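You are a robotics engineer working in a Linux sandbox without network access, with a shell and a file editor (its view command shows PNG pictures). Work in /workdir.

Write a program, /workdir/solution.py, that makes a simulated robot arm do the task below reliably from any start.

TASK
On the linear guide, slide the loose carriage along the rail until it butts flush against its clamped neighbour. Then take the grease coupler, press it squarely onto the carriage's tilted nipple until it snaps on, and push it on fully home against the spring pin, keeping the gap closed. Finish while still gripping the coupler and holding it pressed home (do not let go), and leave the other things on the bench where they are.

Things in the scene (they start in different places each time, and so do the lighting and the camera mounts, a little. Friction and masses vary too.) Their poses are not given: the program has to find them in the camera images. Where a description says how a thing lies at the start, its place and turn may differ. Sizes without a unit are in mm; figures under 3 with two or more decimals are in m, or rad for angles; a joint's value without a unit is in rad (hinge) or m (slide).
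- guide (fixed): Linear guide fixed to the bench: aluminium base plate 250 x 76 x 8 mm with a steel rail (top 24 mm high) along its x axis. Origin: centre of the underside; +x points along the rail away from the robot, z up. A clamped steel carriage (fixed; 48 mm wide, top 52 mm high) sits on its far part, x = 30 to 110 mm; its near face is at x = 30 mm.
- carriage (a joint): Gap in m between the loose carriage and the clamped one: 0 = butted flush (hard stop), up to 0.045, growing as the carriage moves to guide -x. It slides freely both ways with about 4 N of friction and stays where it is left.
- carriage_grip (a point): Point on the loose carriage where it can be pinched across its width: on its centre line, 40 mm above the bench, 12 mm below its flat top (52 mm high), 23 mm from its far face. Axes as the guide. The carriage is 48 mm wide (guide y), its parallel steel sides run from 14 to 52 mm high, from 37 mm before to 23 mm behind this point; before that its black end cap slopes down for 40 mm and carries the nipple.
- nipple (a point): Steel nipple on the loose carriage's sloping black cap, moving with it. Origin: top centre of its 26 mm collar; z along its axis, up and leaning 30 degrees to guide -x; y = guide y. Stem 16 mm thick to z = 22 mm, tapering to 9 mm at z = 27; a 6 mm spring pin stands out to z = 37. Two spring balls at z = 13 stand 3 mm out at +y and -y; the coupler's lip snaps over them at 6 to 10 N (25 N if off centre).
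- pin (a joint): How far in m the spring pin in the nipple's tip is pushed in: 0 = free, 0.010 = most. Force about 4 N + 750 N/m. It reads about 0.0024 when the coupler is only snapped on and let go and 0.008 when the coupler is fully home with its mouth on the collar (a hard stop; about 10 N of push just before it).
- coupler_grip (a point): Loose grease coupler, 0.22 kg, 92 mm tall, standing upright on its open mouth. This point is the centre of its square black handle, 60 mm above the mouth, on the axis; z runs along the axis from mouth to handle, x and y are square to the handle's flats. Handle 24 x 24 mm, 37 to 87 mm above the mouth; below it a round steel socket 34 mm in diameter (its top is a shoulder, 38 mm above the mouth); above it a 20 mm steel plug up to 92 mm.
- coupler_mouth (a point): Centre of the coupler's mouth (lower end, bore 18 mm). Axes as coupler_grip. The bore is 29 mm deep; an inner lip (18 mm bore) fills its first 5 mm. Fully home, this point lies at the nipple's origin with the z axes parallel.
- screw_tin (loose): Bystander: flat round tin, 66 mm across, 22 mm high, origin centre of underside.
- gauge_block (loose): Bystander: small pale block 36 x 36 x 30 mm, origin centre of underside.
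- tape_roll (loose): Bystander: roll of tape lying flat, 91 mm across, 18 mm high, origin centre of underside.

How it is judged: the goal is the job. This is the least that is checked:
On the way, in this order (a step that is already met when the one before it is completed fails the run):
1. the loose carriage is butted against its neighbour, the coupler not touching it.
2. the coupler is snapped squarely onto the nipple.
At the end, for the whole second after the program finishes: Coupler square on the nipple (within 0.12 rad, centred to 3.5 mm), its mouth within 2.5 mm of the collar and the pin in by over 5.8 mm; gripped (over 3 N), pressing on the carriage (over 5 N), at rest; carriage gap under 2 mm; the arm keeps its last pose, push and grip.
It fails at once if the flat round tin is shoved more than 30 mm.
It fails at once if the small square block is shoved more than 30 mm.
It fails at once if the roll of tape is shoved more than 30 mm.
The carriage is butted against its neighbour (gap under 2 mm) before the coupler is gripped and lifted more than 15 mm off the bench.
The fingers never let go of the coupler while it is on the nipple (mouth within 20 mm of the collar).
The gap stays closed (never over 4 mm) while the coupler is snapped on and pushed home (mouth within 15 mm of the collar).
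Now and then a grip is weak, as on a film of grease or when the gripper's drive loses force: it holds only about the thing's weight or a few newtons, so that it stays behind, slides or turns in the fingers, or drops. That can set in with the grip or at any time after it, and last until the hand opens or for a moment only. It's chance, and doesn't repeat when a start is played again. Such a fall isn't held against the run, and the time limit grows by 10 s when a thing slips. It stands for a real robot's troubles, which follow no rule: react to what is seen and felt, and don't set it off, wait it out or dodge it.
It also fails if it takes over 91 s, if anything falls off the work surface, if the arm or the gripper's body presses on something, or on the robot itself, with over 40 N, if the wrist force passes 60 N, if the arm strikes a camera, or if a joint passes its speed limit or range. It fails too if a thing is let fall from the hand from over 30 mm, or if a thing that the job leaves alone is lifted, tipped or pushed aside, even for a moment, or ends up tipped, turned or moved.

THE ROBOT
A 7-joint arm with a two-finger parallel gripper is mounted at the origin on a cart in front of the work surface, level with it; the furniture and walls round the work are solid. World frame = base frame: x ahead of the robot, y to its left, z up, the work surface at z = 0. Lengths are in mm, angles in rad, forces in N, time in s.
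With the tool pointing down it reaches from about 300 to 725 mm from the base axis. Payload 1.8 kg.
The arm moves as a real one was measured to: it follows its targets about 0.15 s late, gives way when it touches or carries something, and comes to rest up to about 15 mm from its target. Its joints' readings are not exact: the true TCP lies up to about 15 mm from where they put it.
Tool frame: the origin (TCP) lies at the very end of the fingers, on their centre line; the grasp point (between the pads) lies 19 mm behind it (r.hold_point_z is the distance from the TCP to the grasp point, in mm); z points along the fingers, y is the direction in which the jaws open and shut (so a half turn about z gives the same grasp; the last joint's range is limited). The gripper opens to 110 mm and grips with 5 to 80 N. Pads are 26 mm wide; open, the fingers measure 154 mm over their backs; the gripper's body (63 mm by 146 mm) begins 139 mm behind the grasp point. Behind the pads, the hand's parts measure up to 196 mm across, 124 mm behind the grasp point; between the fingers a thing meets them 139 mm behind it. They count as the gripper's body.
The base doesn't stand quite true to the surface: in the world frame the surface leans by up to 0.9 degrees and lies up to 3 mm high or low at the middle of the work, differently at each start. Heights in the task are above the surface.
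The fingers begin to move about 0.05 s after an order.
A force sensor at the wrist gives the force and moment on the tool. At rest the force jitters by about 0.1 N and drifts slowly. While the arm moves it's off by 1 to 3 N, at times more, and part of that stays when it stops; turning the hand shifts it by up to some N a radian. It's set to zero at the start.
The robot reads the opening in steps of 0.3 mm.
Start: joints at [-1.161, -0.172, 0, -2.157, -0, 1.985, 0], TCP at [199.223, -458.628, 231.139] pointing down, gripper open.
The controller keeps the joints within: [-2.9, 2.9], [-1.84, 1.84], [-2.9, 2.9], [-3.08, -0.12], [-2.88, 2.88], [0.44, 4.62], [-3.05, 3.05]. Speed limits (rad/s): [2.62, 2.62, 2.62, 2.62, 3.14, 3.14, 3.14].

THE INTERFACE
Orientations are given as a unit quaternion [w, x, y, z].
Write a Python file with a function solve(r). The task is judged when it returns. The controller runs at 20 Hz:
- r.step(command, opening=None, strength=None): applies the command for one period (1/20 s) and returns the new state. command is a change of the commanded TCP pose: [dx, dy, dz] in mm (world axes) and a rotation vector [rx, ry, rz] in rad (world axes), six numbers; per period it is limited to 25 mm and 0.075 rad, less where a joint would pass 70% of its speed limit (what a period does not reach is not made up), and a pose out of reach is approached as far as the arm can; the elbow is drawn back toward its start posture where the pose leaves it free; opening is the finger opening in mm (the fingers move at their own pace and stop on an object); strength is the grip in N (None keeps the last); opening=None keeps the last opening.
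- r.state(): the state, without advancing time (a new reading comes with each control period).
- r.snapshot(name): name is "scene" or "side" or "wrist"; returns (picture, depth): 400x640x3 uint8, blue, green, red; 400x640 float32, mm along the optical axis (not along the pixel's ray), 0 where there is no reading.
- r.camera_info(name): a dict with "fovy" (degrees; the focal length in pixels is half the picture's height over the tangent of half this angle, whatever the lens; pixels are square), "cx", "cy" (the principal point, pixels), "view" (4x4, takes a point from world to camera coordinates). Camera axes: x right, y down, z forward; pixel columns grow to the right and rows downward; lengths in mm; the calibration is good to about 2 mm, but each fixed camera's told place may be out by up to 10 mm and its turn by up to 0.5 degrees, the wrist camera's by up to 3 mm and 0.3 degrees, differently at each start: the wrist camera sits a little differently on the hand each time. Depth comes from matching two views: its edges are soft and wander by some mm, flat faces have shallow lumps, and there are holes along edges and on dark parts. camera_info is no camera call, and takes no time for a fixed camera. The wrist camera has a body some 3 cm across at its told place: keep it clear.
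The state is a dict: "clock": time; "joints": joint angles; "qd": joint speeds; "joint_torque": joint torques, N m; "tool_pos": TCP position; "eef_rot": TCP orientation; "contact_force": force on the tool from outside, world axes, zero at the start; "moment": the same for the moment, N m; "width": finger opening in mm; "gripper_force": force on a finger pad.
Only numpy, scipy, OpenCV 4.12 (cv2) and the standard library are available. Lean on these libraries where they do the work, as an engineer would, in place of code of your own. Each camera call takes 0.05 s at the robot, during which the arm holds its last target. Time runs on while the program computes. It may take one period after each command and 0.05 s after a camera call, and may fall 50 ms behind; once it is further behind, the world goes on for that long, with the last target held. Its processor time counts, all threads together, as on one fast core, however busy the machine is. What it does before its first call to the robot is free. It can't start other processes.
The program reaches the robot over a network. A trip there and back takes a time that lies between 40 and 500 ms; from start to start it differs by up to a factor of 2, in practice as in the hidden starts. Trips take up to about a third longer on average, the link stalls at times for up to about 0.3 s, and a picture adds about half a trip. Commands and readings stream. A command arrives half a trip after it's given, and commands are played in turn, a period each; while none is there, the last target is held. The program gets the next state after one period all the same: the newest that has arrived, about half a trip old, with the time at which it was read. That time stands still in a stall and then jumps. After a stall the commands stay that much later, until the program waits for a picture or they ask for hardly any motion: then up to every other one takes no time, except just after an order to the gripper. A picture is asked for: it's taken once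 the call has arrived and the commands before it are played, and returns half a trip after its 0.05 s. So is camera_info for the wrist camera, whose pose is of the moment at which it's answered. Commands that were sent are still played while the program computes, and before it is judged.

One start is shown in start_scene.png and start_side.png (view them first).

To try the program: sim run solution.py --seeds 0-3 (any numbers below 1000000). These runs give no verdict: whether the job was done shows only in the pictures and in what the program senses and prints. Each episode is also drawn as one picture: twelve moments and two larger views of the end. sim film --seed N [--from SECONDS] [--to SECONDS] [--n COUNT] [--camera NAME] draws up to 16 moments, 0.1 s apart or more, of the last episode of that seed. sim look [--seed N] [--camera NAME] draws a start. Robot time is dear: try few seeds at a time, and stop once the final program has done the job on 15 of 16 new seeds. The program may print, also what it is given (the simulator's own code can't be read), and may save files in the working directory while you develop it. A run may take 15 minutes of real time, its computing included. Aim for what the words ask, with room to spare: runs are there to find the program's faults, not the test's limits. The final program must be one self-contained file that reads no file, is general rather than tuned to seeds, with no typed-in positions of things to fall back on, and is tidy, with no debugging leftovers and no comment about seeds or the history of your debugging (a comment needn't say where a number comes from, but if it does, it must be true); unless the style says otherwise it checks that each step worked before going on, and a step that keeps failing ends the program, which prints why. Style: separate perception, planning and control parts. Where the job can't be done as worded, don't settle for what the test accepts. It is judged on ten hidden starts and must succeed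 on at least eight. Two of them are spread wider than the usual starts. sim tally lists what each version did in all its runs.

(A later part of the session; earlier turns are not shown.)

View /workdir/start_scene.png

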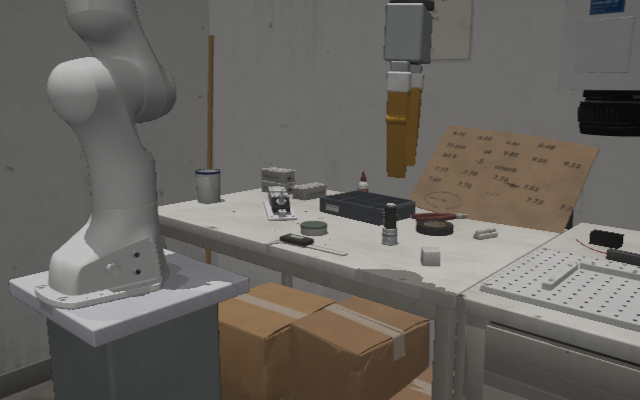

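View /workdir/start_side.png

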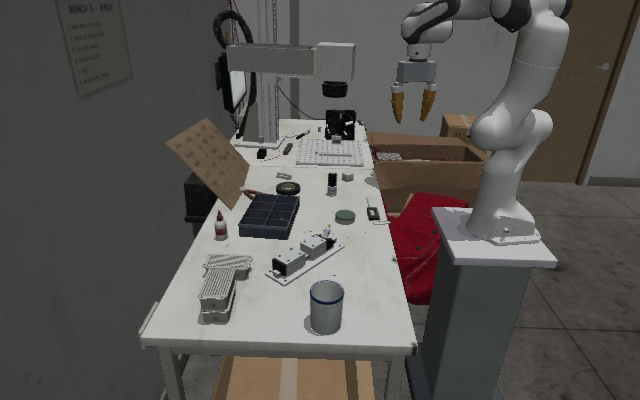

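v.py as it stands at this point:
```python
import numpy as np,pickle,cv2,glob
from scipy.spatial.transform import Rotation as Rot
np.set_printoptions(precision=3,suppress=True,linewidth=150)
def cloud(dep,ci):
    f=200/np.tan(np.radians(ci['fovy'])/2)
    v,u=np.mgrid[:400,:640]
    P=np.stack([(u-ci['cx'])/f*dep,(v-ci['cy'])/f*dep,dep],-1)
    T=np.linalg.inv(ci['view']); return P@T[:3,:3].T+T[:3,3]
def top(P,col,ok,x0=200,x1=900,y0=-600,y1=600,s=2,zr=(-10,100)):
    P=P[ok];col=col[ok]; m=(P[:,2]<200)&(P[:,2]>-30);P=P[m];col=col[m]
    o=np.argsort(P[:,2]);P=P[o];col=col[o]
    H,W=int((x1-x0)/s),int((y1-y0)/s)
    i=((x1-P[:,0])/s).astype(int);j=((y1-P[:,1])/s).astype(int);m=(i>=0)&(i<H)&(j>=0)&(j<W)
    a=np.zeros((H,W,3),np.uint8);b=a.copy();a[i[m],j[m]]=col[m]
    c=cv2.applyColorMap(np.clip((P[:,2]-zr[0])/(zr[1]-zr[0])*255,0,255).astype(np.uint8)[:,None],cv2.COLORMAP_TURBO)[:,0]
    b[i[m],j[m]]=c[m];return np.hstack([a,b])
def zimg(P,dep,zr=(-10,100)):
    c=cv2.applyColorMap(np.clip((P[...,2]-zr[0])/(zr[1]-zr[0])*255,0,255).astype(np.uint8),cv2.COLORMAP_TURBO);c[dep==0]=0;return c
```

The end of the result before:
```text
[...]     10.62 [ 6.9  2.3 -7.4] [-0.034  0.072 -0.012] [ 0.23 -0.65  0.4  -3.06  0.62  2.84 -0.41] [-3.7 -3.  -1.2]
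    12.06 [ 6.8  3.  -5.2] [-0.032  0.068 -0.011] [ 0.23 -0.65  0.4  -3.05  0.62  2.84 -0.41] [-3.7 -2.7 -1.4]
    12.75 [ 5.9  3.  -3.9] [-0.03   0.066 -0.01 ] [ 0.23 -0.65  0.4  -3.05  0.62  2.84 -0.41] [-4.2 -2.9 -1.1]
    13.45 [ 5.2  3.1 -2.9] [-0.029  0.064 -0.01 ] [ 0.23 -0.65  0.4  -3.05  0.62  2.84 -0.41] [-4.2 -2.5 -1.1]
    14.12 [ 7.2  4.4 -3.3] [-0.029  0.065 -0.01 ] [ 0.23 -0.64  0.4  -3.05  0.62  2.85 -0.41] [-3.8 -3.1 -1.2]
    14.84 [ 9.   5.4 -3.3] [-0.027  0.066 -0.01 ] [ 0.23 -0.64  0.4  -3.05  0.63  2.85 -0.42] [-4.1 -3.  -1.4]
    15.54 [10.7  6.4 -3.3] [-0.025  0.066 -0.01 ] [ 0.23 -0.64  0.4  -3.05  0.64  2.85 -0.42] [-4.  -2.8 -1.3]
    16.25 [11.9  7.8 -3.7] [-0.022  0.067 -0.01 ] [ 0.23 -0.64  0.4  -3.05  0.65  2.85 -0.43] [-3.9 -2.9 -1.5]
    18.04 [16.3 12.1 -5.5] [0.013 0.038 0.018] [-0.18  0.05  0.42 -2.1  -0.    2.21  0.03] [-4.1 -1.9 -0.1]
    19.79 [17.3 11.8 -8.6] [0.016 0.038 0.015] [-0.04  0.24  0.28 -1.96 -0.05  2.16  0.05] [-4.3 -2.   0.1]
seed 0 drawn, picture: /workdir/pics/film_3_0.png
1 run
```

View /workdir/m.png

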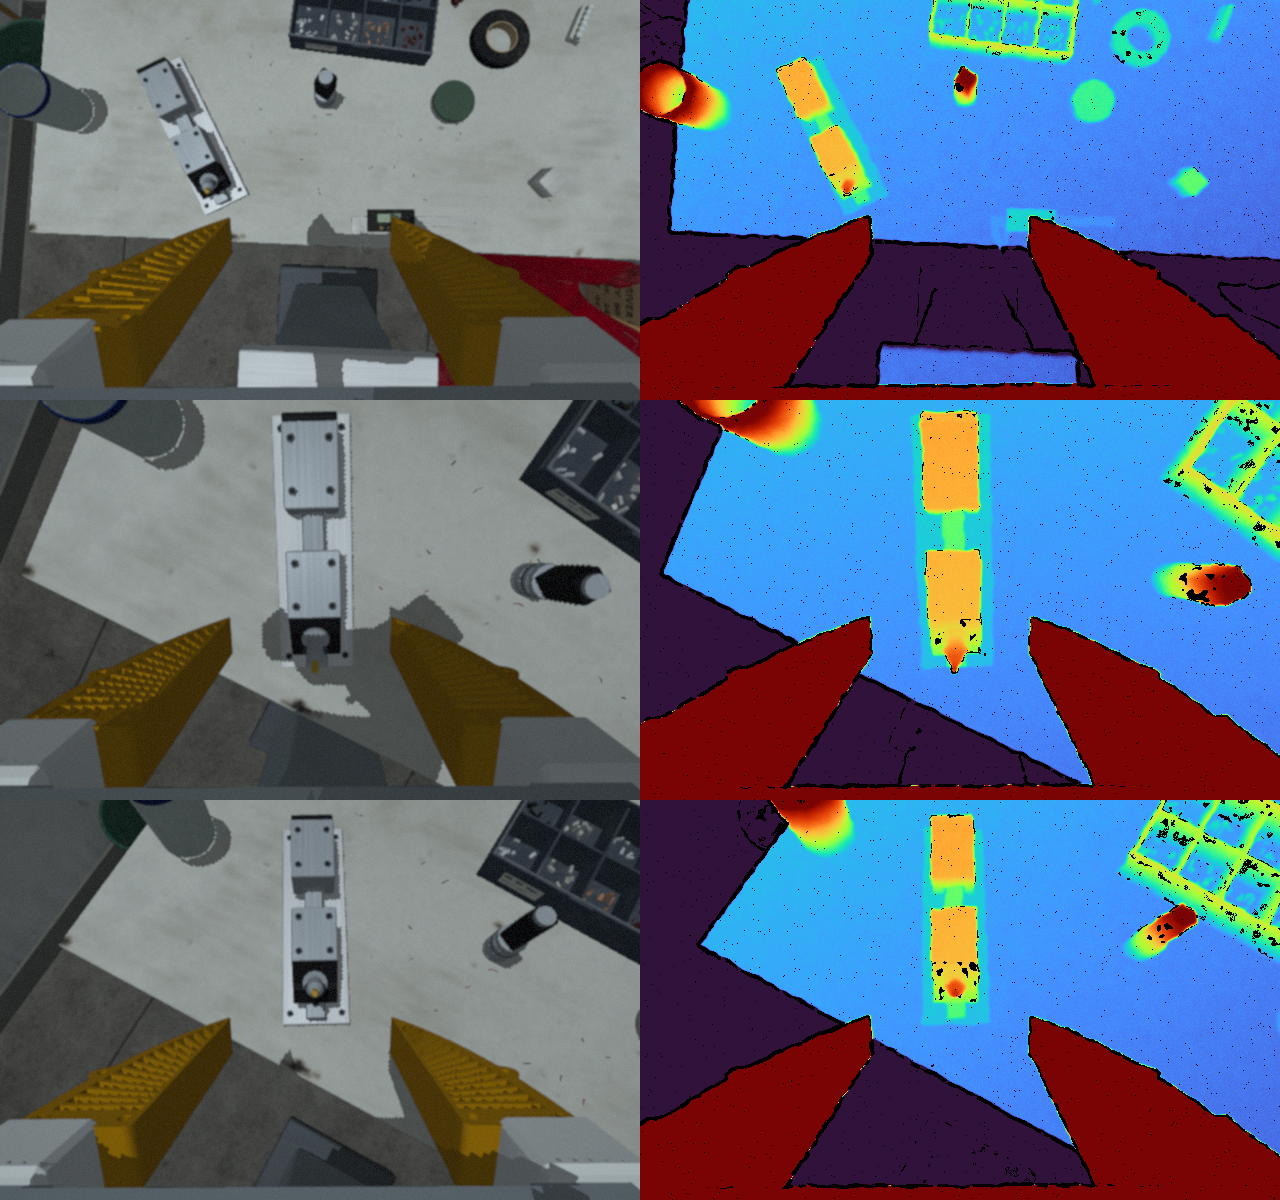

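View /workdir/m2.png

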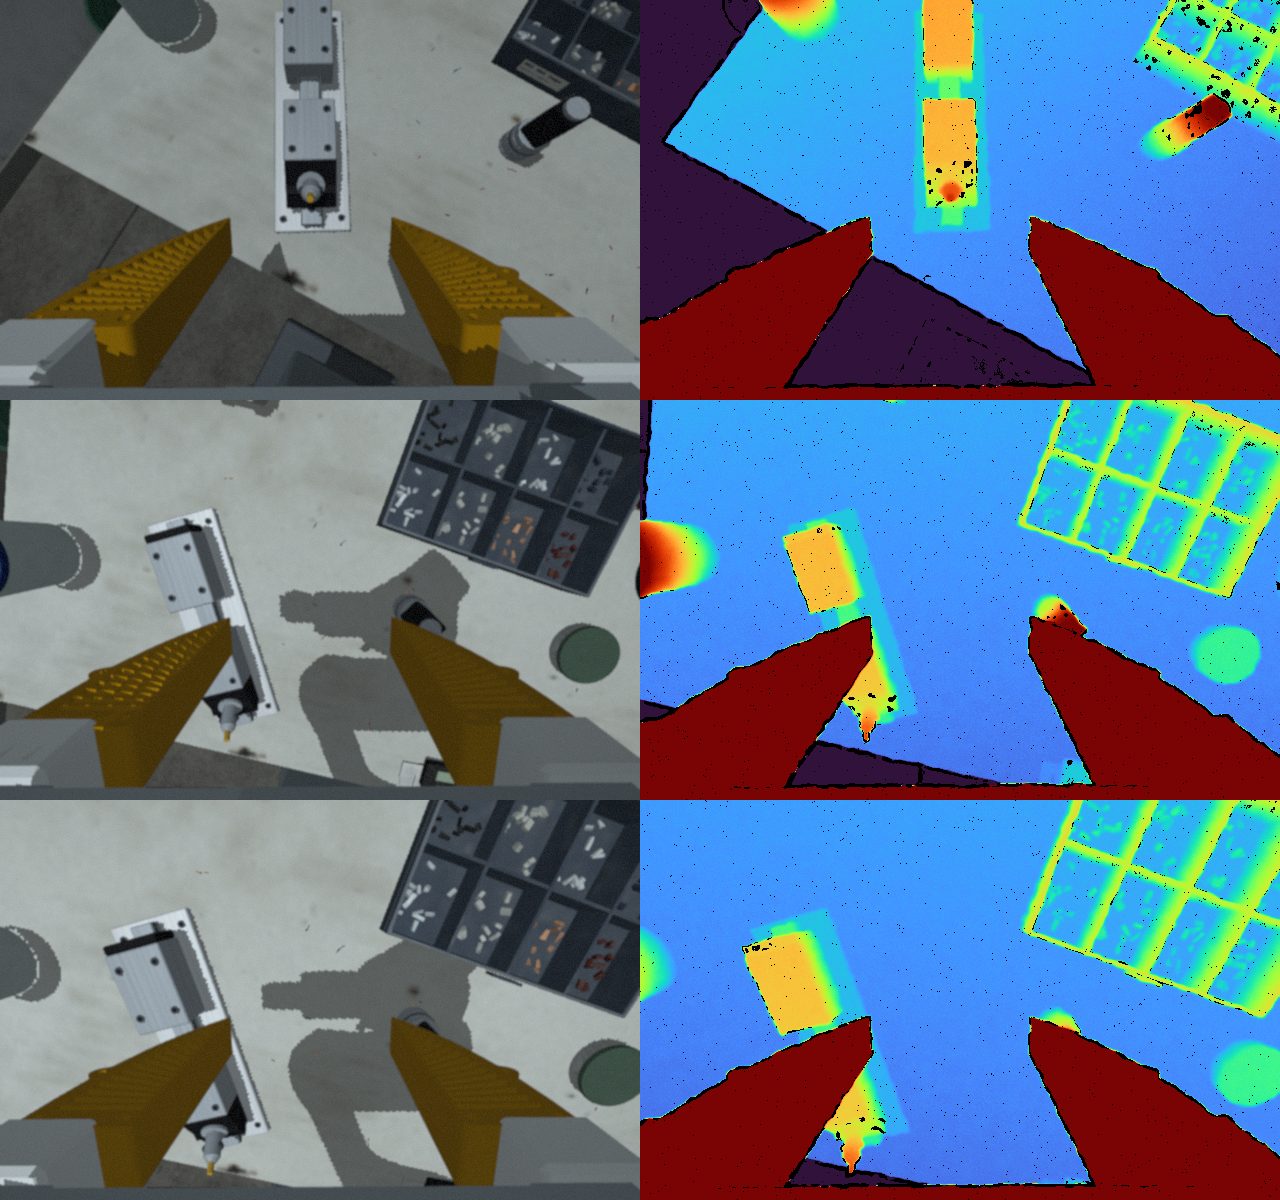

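```bash
cd /workdir; cat > k.py <<'E'
from v import *
DH=[(0,333,0),(0,0,-np.pi/2),(0,316,np.pi/2),(82.5,0,np.pi/2),(-82.5,384,-np.pi/2),(0,0,np.pi/2),(88,0,np.pi/2)]
def fk(q):
    T=np.eye(4)
    for (a,d,al),t in zip(DH,q):
        c,s,ca,sa=np.cos(t),np.sin(t),np.cos(al),np.sin(al)
        T=T@np.array([[c,-s,0,a],[s*ca,c*ca,-sa,-d*sa],[s*sa,c*sa,ca,d*ca],[0,0,0,1]])
    return T
def pose(s):
    T=np.eye(4);T[:3,:3]=Rot.from_quat(s['eef_rot'],scalar_first=True).as_matrix();T[:3,3]=s['tool_pos'];return T
E
python3 -c "
from k import *
log,shots=pickle.load(open('data/p1.pkl','rb'))
for (im,dep),ci,s in shots:
    print((np.linalg.inv(fk(s['joints']))@pose(s))[:3].ravel(), (np.linalg.inv(pose(s))@np.linalg.inv(ci['view']))[:3,3])
    P=cloud(dep,ci);m=(dep>0)&(abs(P[...,2]-5)<14)&(P[...,0]>330);Q=P[m]
    for t in [10,4,2,1.5]:
        A=np.c_[Q[:,:2]-[480,200],np.ones(len(Q))];c=np.linalg.lstsq(A,Q[:,2],rcond=None)[0];e=Q[:,2]-A@c;Q=Q[abs(e)<t]
    print('plane',c*[57.3,57.3,1],e.std())
def cr(i,x0,y0,w,h,z):
    (im,dep),ci,s=shots[i];P=cloud(dep,ci)
    f=lambda a:cv2.resize(a[y0:y0+h,x0:x0+w],None,fx=z,fy=z,interpolation=cv2.INTER_CUBIC)
    return np.vstack([f(cv2.convertScaleAbs(im,alpha=1.5)),f(zimg(P,dep))])
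cv2.imwrite('m.png',np.hstack([cr(1,270,140,90,140,4),cr(3,270,95,90,140,4),cr(1,505,120,110,140,4)]))
for p,R,s in log[:70:3]:print(s['clock'],p,s['tool_pos']-p,s['contact_force'])
"
```

View /workdir/m.png

```text
[  1.    0.   -0.    0.   -0.    1.   -0.   -0.    0.    0.    1.  348.3] [  78.049   10.15  -221.57 ]
plane [ 0.828  0.479 11.589] 0.8899386926391463
[  1.   -0.    0.    0.   -0.    1.   -0.   -0.    0.    0.    1.  348.3] [  78.048   10.153 -221.568]
plane [ 0.995  0.752 11.665] 0.7558156966451183
[  1.    0.   -0.   -0.   -0.    1.   -0.   -0.    0.    0.    1.  348.3] [  78.047   10.148 -221.565]
plane [ 0.592  1.074 11.981] 0.7767567852354811
[  1.   -0.   -0.   -0.   -0.    1.   -0.   -0.    0.    0.    1.  348.3] [  78.047   10.15  -221.567]
plane [ 0.579  1.187 11.881] 0.7343546363941619
[  1.   -0.   -0.   -0.    0.    1.   -0.   -0.   -0.    0.    1.  348.3] [  78.047   10.151 -221.565]
plane [1.152 0.195 9.246] 0.8355844812306582
[  1.   -0.    0.    0.    0.    1.   -0.   -0.   -0.    0.    1.  348.3] [  78.048   10.144 -221.566]
plane [ 1.249 -0.117  8.158] 0.8268857563112502
0.0 [ 199.347 -458.262  229.502] [-0.124 -0.361 -0.066] [0. 0. 0.]
0.075 [ 201.141 -453.024  230.453] [-1.918 -5.6   -1.02 ] [ 0.014 -0.015 -0.136]
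0.2083 [ 204.905 -442.034  232.45 ] [ -5.686 -16.594  -3.015] [0.017 0.029 0.023]
0.3667 [ 210.428 -425.908  235.379] [-11.204 -32.715  -5.946] [-0.089 -0.26  -0.143]
0.5333 [ 217.499 -405.262  239.128] [-16.239 -51.401  -9.818] [-0.37   0.062 -0.711]
0.65 [ 225.907 -380.714  243.587] [-21.259 -70.061 -13.819] [-0.366 -0.142 -0.101]
0.8333 [ 235.44  -352.878  248.643] [-24.009 -79.864 -15.073] [-1.164 -0.946  0.118]
0.975 [ 245.888 -322.373  254.183] [-27.022 -90.106 -15.922] [-1.273 -0.57  -0.483]
1.1167 [ 257.04  -289.812  260.097] [-29.458 -99.018 -16.94 ] [-1.314  0.4   -0.206]
1.275 [ 268.684 -255.814  266.272] [ -29.929 -103.59   -17.553] [-1.36  -0.376 -0.166]
1.4083 [ 280.61  -220.995  272.596] [ -32.045 -110.609  -18.71 ] [-1.149  0.726 -0.768]
1.5667 [ 292.606 -185.969  278.958] [ -31.903 -110.323  -18.25 ] [-1.97  -0.166 -0.217]
1.7083 [ 304.461 -151.355  285.245] [ -32.589 -111.973  -18.226] [-1.021  0.176 -0.475]
1.875 [ 315.965 -117.768  291.345] [ -30.732 -105.996  -16.832] [-1.708 -0.337 -0.279]
2.0 [326.906 -85.824 297.147] [ -31.626 -108.225  -17.026] [-2.021 -0.553 -0.075]
2.175 [337.072 -56.14  302.538] [-27.892 -97.014 -14.701] [-3.4   -0.282 -0.507]
2.3333 [346.254 -29.331 307.408] [-24.925 -88.373 -12.894] [-2.205  0.846 -0.49 ]
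2.475 [354.24   -6.016 311.642] [-22.965 -81.563 -11.623] [-3.36  -0.338 -0.915]
2.625 [360.818  13.192 315.131] [-21.724 -70.58  -10.889] [-2.609 -1.25  -0.549]
2.7667 [365.779  27.674 317.761] [-22.593 -59.41  -11.923] [-2.266  0.559 -1.745]
2.925 [368.909  36.816 319.422] [-21.113 -45.499 -10.474] [-2.277 -1.306 -1.154]
3.0833 [370.  40. 320.] [-16.087 -29.194  -6.307] [-2.927 -0.395 -0.414]
3.2333 [370.  40. 320.] [-11.114 -13.962  -3.549] [-3.316 -1.709 -1.258]
3.375 [370.  40. 320.] [-7.43  -3.557 -2.693] [-3.838 -1.678 -1.103]
```

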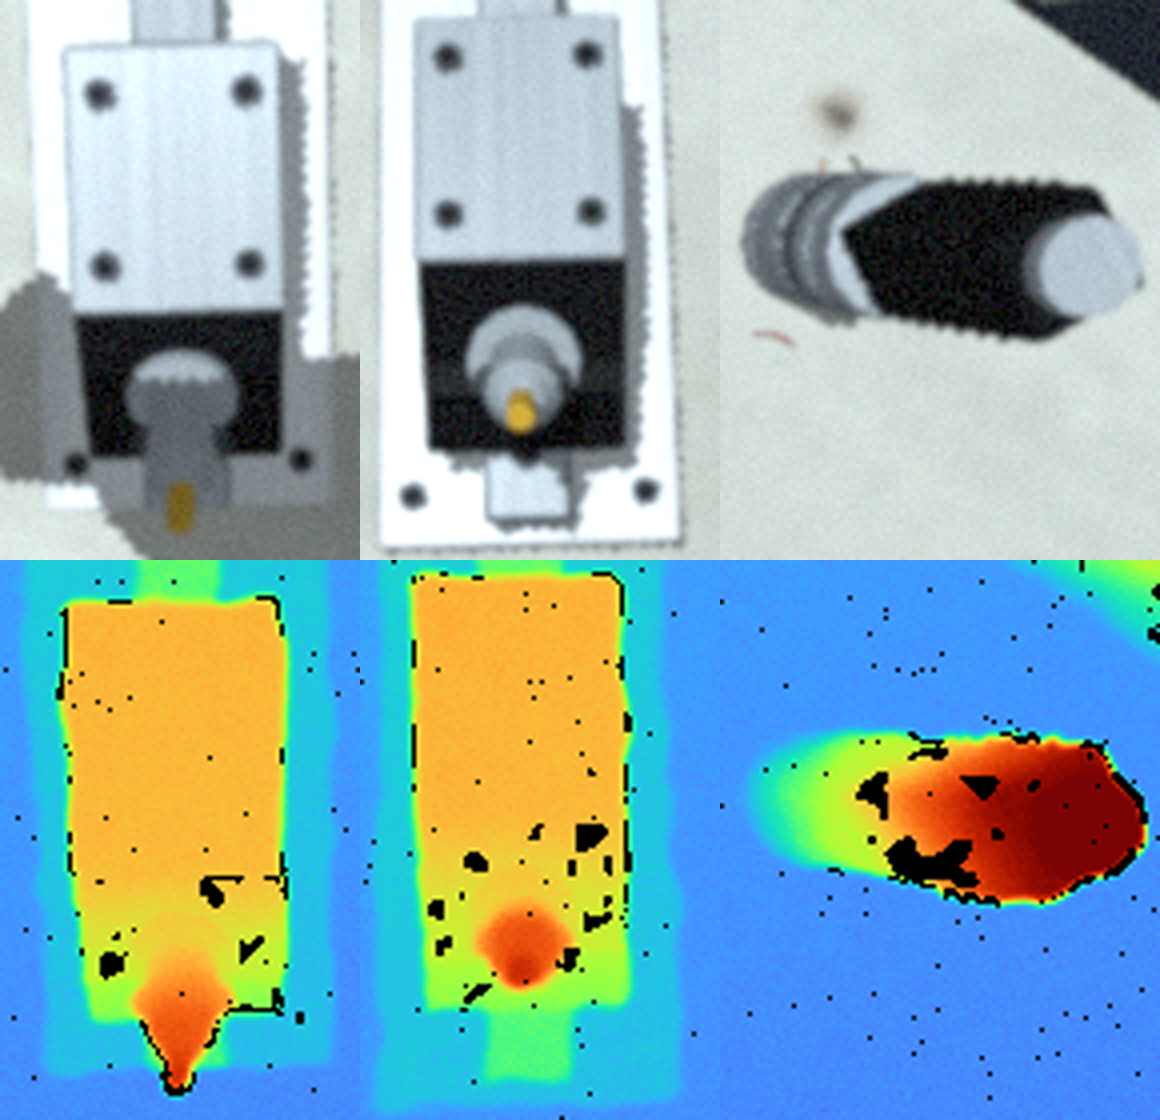

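```bash
cd /workdir; cat > a1.py <<'E'
from k import *
log,shots=pickle.load(open('data/p1.pkl','rb'))
def proj(P,ci):
    f=200/np.tan(np.radians(ci['fovy'])/2);Q=P@ci['view'][:3,:3].T+ci['view'][:3,3]
    return np.stack([Q[...,0]/Q[...,2]*f+ci['cx'],Q[...,1]/Q[...,2]*f+ci['cy']],-1).astype(np.float32)
outs=[];outs2=[]
for i in [0,1,2,3,5]:
    (im,dep),ci,s=shots[i]
    P=cloud(dep,ci);m=(dep>0)&(abs(P[...,2]-5)<14)&(P[...,0]>330)&(np.linalg.norm(P[...,:2]-[480,240],axis=-1)<200);Q=P[m]
    for t in [10,4,2,1.5]:
        A=np.c_[Q[:,:2],np.ones(len(Q))];c=np.linalg.lstsq(A,Q[:,2],rcond=None)[0];e=Q[:,2]-A@c;Q=Q[abs(e)<t]
    n=np.array([-c[0],-c[1],1]);n/=np.linalg.norm(n);h=(P-[0,0,c[2]])@n
    m=(abs(h-52)<3)&(np.linalg.norm(P[...,:2]-[480,240],axis=-1)<120);m=cv2.erode(cv2.morphologyEx(m.astype(np.uint8),cv2.MORPH_CLOSE,np.ones((3,3))),np.ones((7,7)))>0
    top=np.median(h[m&(dep>0)]);print('top',top)
    g=cv2.cvtColor(im,cv2.COLOR_BGR2GRAY).astype(np.float32)
    y=np.radians(27);ex=np.array([np.cos(y),np.sin(y),0]);ex-=n*(ex@n);ex/=np.linalg.norm(ex);ey=np.cross(n,ex)
    o=np.array([478,238,c@[478,238,1]])+n*top
    X,Y=np.meshgrid(np.arange(-130,130,.25),np.arange(-40,40,.25))
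    uv=proj(o+X[...,None]*ex+Y[...,None]*ey,ci);r=cv2.remap(im,uv,None,cv2.INTER_CUBIC);outs.append(r)
    L=np.log(cv2.remap(g,uv,None,cv2.INTER_CUBIC)+5);d=cv2.GaussianBlur(L,(0,0),12)-cv2.GaussianBlur(L,(0,0),6)
    hh=cv2.remap(cv2.medianBlur(h.astype(np.float32),5),uv,None,cv2.INTER_NEAREST)
    pk=(d==cv2.dilate(d,np.ones((31,31))))&(d>0.15)&(abs(hh-top)<3)
    S=np.c_[X[pk],Y[pk],d[pk]];print(S[np.argsort(S[:,0])])
cv2.imwrite('m.png',cv2.convertScaleAbs(np.vstack(outs),alpha=1.3))
E
python3 a1.py
```

View /workdir/m.png

```text
top 52.1354742728811
[[-48.     -6.75    0.367]
 [-46.5   -17.5     0.263]
 [-46.25   11.      0.506]
 [-46.      3.5     0.285]
 [-31.25  -23.25    0.369]
 [-31.25    8.75    0.369]
 [  6.5     9.      0.369]
 [  6.5   -23.25    0.368]
 [ 68.5     9.      0.36 ]
 [ 68.5   -22.75    0.345]
 [111.75  -22.5     0.361]
 [111.75    9.5     0.355]
 [127.25    2.25    0.234]
 [127.5   -27.5     0.305]
 [127.5   -21.      0.229]
 [127.5    11.5     0.309]]
top 52.18056041822375
[[-47.     -1.25    0.36 ]
 [-46.5    20.      0.436]
 [-46.25  -19.5     0.458]
 [-32.75   16.75    0.491]
 [-32.5   -15.5     0.489]
 [  5.25   17.      0.479]
 [  5.75  -15.      0.491]
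 [ 67.     17.75    0.471]
 [ 67.25  -14.5     0.468]
 [110.25   18.25    0.499]
 [110.5   -13.75    0.499]
 [126.      6.75    0.247]
 [126.     -0.25    0.234]
 [126.25   -5.25    0.234]
 [126.25   22.5     0.404]
 [127.    -18.      0.409]]
top 52.17564902775085
[[-49.     20.      0.502]
 [-34.5    16.5     0.486]
 [-34.    -15.5     0.468]
 [  3.75   17.      0.472]
 [  4.    -15.25    0.469]
 [ 65.25   17.75    0.444]
 [ 65.75  -14.5     0.445]
 [108.5    18.25    0.439]
 [108.75  -13.75    0.464]
 [124.     16.75    0.477]
 [124.     22.25    0.509]
 [124.25    3.25    0.447]
 [124.25    8.      0.441]
 [124.5    -6.25    0.455]]
top 52.19531563351394
[[-48.     -0.25    0.301]
 [-48.     21.5     0.488]
 [-47.75   10.      0.315]
 [-47.5   -18.5     0.404]
 [-33.75   18.      0.507]
 [-33.5   -14.25    0.503]
 [  4.25   18.5     0.488]
 [  4.75  -13.75    0.532]
 [ 65.75   19.25    0.501]
 [ 66.25  -12.75    0.485]]
top 52.166881286028314
[[-44.75   15.25    0.403]
 [-44.25   -1.75    0.437]
 [-44.25   -7.25    0.437]
 [-30.75  -16.75    0.5  ]
 [ 68.75   15.75    0.517]
 [ 69.    -16.25    0.507]
 [112.     16.      0.512]
 [112.25  -16.      0.522]
 [129.75    1.      0.421]
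 [129.75   -5.      0.411]
 [129.75  -18.      0.411]
 [129.75   17.5     0.569]]
/workdir/a1.py:20: RuntimeWarning: invalid value encountered in log
  L=np.log(cv2.remap(g,uv,None,cv2.INTER_CUBIC)+5);d=cv2.GaussianBlur(L,(0,0),12)-cv2.GaussianBlur(L,(0,0),6)
```

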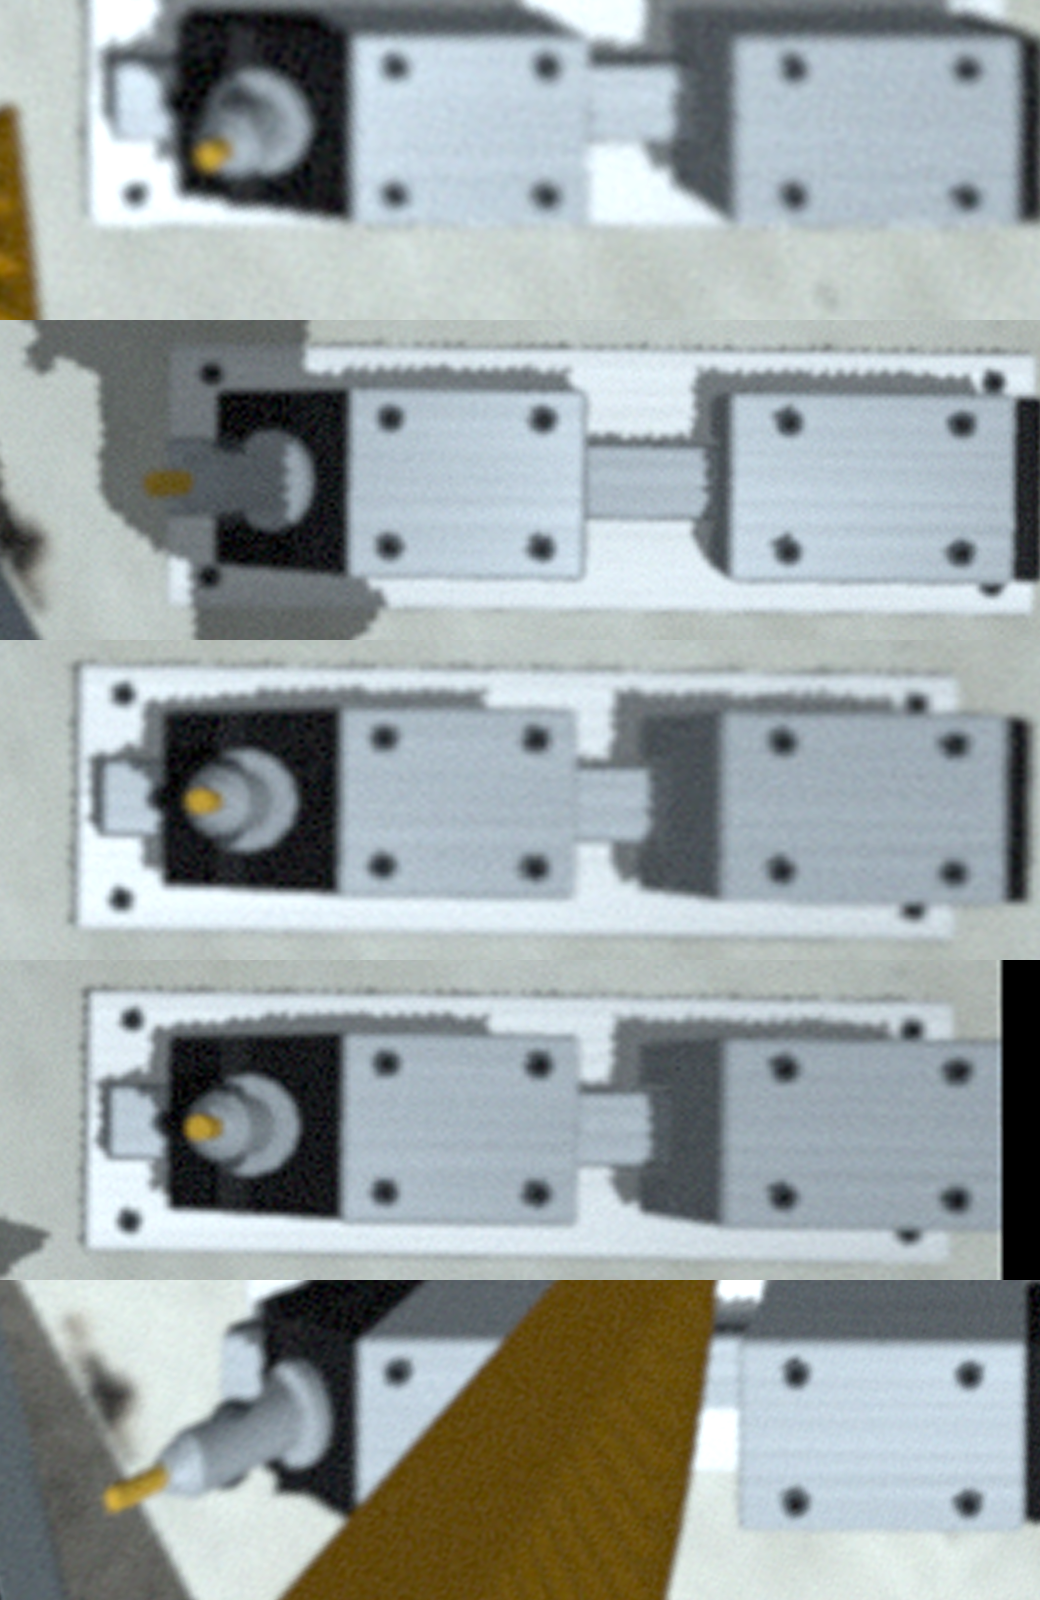

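```bash
cd /workdir; python3 - <<'E'
s=open('p1.py').read()
head=s[:s.index("    move([370")]
open('p2.py','w').write(head+"""    move([350,30,380],toolR(0,0.33),v=400,hold=14);shot()
    pickle.dump((log,shots),open('data/ov_%d.pkl'%(time.time()*1e6),'wb'))
""")
open('p3.py','w').write(head+"""    move([430,200,170],toolR(0.45,0.15),v=400,hold=20)
    p0=C['p'].copy();R=C['R']
    for ax in np.eye(3):
        for d in np.r_[np.linspace(0,15,20),np.linspace(15,-15,40),np.linspace(-15,0,20),np.zeros(8)]: step(p0+ax*d,R)
    for tgt in [[3,3,3],[-2,0,0],[0,-3,2]]:
        for i in range(30):
            a=10*(1-i/30); ph=2*np.pi*i/6
            step(p0+tgt+a*np.array([np.sin(ph),np.cos(ph),np.sin(ph+2)]),R)
        for i in range(14): step(p0+tgt,R)
    for i in range(25): step(p0+[0,20,0],R,opening=0)
    pickle.dump((log,shots),open('data/p3.pkl','wb'))
""")
E
sim run p2.py --seeds 1-6 | grep -v picture; sim run p3.py --seeds 1
cat >> v.py <<'E'
def plot(t,series,W=1400,H=220):
    out=[]
    for name,Y in series:
        Y=np.array(Y,float).reshape(len(t),-1);im=np.full((H,W,3),255,np.uint8);lo,hi=np.nanmin(Y),np.nanmax(Y)+1e-9
        X=lambda x:((x-t[0])/(t[-1]-t[0])*(W-60)+55);F=lambda y:(H-12-(y-lo)/(hi-lo)*(H-28))
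        st=10**np.floor(np.log10((hi-lo)/2));st*=2 if (hi-lo)/st>10 else 1
        for y in np.arange(np.ceil(lo/st)*st,hi,st):
            cv2.line(im,(55,int(F(y))),(W,int(F(y))),(220,)*3);cv2.putText(im,'%.3g'%round(y,6),(2,int(F(y))+4),0,.4,(0,0,0))
        for x in np.arange(np.ceil(t[0]),t[-1]):
            cv2.line(im,(int(X(x)),0),(int(X(x)),H),(220,)*3);cv2.putText(im,'%d'%x,(int(X(x)),H-1),0,.35,(0,0,0))
        for k in range(Y.shape[1]):
            cv2.polylines(im,[np.c_[X(np.array(t)),F(Y[:,k])].astype(np.int32)],False,[(0,0,220),(0,160,0),(220,0,0),(150,150,255),(120,220,120),(255,170,120),(0,0,0)][k%7],1,cv2.LINE_AA)
        cv2.putText(im,name,(60,12),0,.5,(0,0,0));out.append(im)
    return np.vstack(out)
E
python3 -c "
from k import *
log,_=pickle.load(open('data/p3.pkl','rb'));log=log[65:]
t=np.arange(len(log))*.05;p0=log[0][0];R=Rot.from_rotvec(log[0][1])
cv2.imwrite('m.png',plot(t,[('xyz'[k],[[l[0][k]-p0[k],l[2]['tool_pos'][k]-p0[k]] for l in log]) for k in range(3)]+[('rot',[(Rot.from_quat(l[2]['eef_rot'],scalar_first=True)*R.inv()).as_rotvec() for l in log]),('F',[l[2]['contact_force'] for l in log]),('dq',[l[2]['joints']-log[10][2]['joints'] for l in log]),('w',[l[2]['width'] for l in log])],H=190))
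o=[]
for f in sorted(glob.glob('data/ov_*')): o.append(pickle.load(open(f,'rb'))[1][0][0][0])
cv2.imwrite('m2.png',np.vstack([np.hstack(o[i:i+2]) for i in (0,2,4)]))
"
```

View /workdir/m.png

View /workdir/m2.png

```text
seed 1: ran (4.83 s)
  peaks (forces smoothed over 0.04 s; joint_speed as a share of its limit): {'wrist_N': 1.69, 'joint_speed': 0.38}
  printed:
    2.56 [-5.  -0.6 -3.1] [-0.005  0.008  0.011] [-0.3  -1.05  0.24 -2.5   0.26  1.78 -0.18] [0.2 2.9 0.4]
seed 2: ran (5.02 s)
  peaks (forces smoothed over 0.04 s; joint_speed as a share of its limit): {'wrist_N': 1.8, 'joint_speed': 0.38}
  printed:
    2.52 [-5.1  0.2 -2.9] [-0.005  0.007  0.01 ] [-0.32 -1.06  0.24 -2.5   0.27  1.78 -0.18] [-0.2  0.8 -0. ]
seed 3: ran (4.93 s)
  peaks (forces smoothed over 0.04 s; joint_speed as a share of its limit): {'wrist_N': 1.78, 'joint_speed': 0.37}
  printed:
    2.53 [-5.1 -0.1 -3. ] [-0.005  0.007  0.01 ] [-0.31 -1.06  0.24 -2.5   0.26  1.78 -0.18] [-0.9 -0.2 -0. ]
seed 4: ran (4.83 s)
  peaks (forces smoothed over 0.04 s; joint_speed as a share of its limit): {'wrist_N': 1.8, 'joint_speed': 0.38}
  printed:
    2.55 [-5.  -0.6 -3.1] [-0.005  0.008  0.011] [-0.31 -1.05  0.24 -2.5   0.26  1.78 -0.18] [ 1.6 -0.8 -0.1]
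seed 5: ran (5.13 s)
  peaks (forces smoothed over 0.04 s; joint_speed as a share of its limit): {'wrist_N': 1.83, 'joint_speed': 0.38}
  printed:
    2.49 [-5.3  0.7 -2.8] [-0.006  0.006  0.01 ] [-0.32 -1.06  0.25 -2.5   0.27  1.78 -0.19] [-1.4 -1.4 -0.8]
seed 6: ran (5.03 s)
  peaks (forces smoothed over 0.04 s; joint_speed as a share of its limit): {'wrist_N': 4.66, 'joint_speed': 0.38}
  printed:
    2.53 [-5.5  1.2 -2.4] [-0.006  0.005  0.009] [-0.33 -1.07  0.25 -2.5   0.28  1.78 -0.19] [-1.4  0.3 -0.3]
6 run
seed 1: ran (26.19 s)
  peaks (forces smoothed over 0.04 s; joint_speed as a share of its limit): {'wrist_N': 3.41, 'joint_speed': 0.32}
  printed:
    3.51 [-5.5 -1.4  0.5] [0.001 0.01  0.006] [ 0.03 -0.37  0.4  -2.53  0.21  2.32 -0.18] [-0.2  3.7  0.2]
seed 1 drawn, picture: /workdir/pics/film_10_1.png
1 run
```

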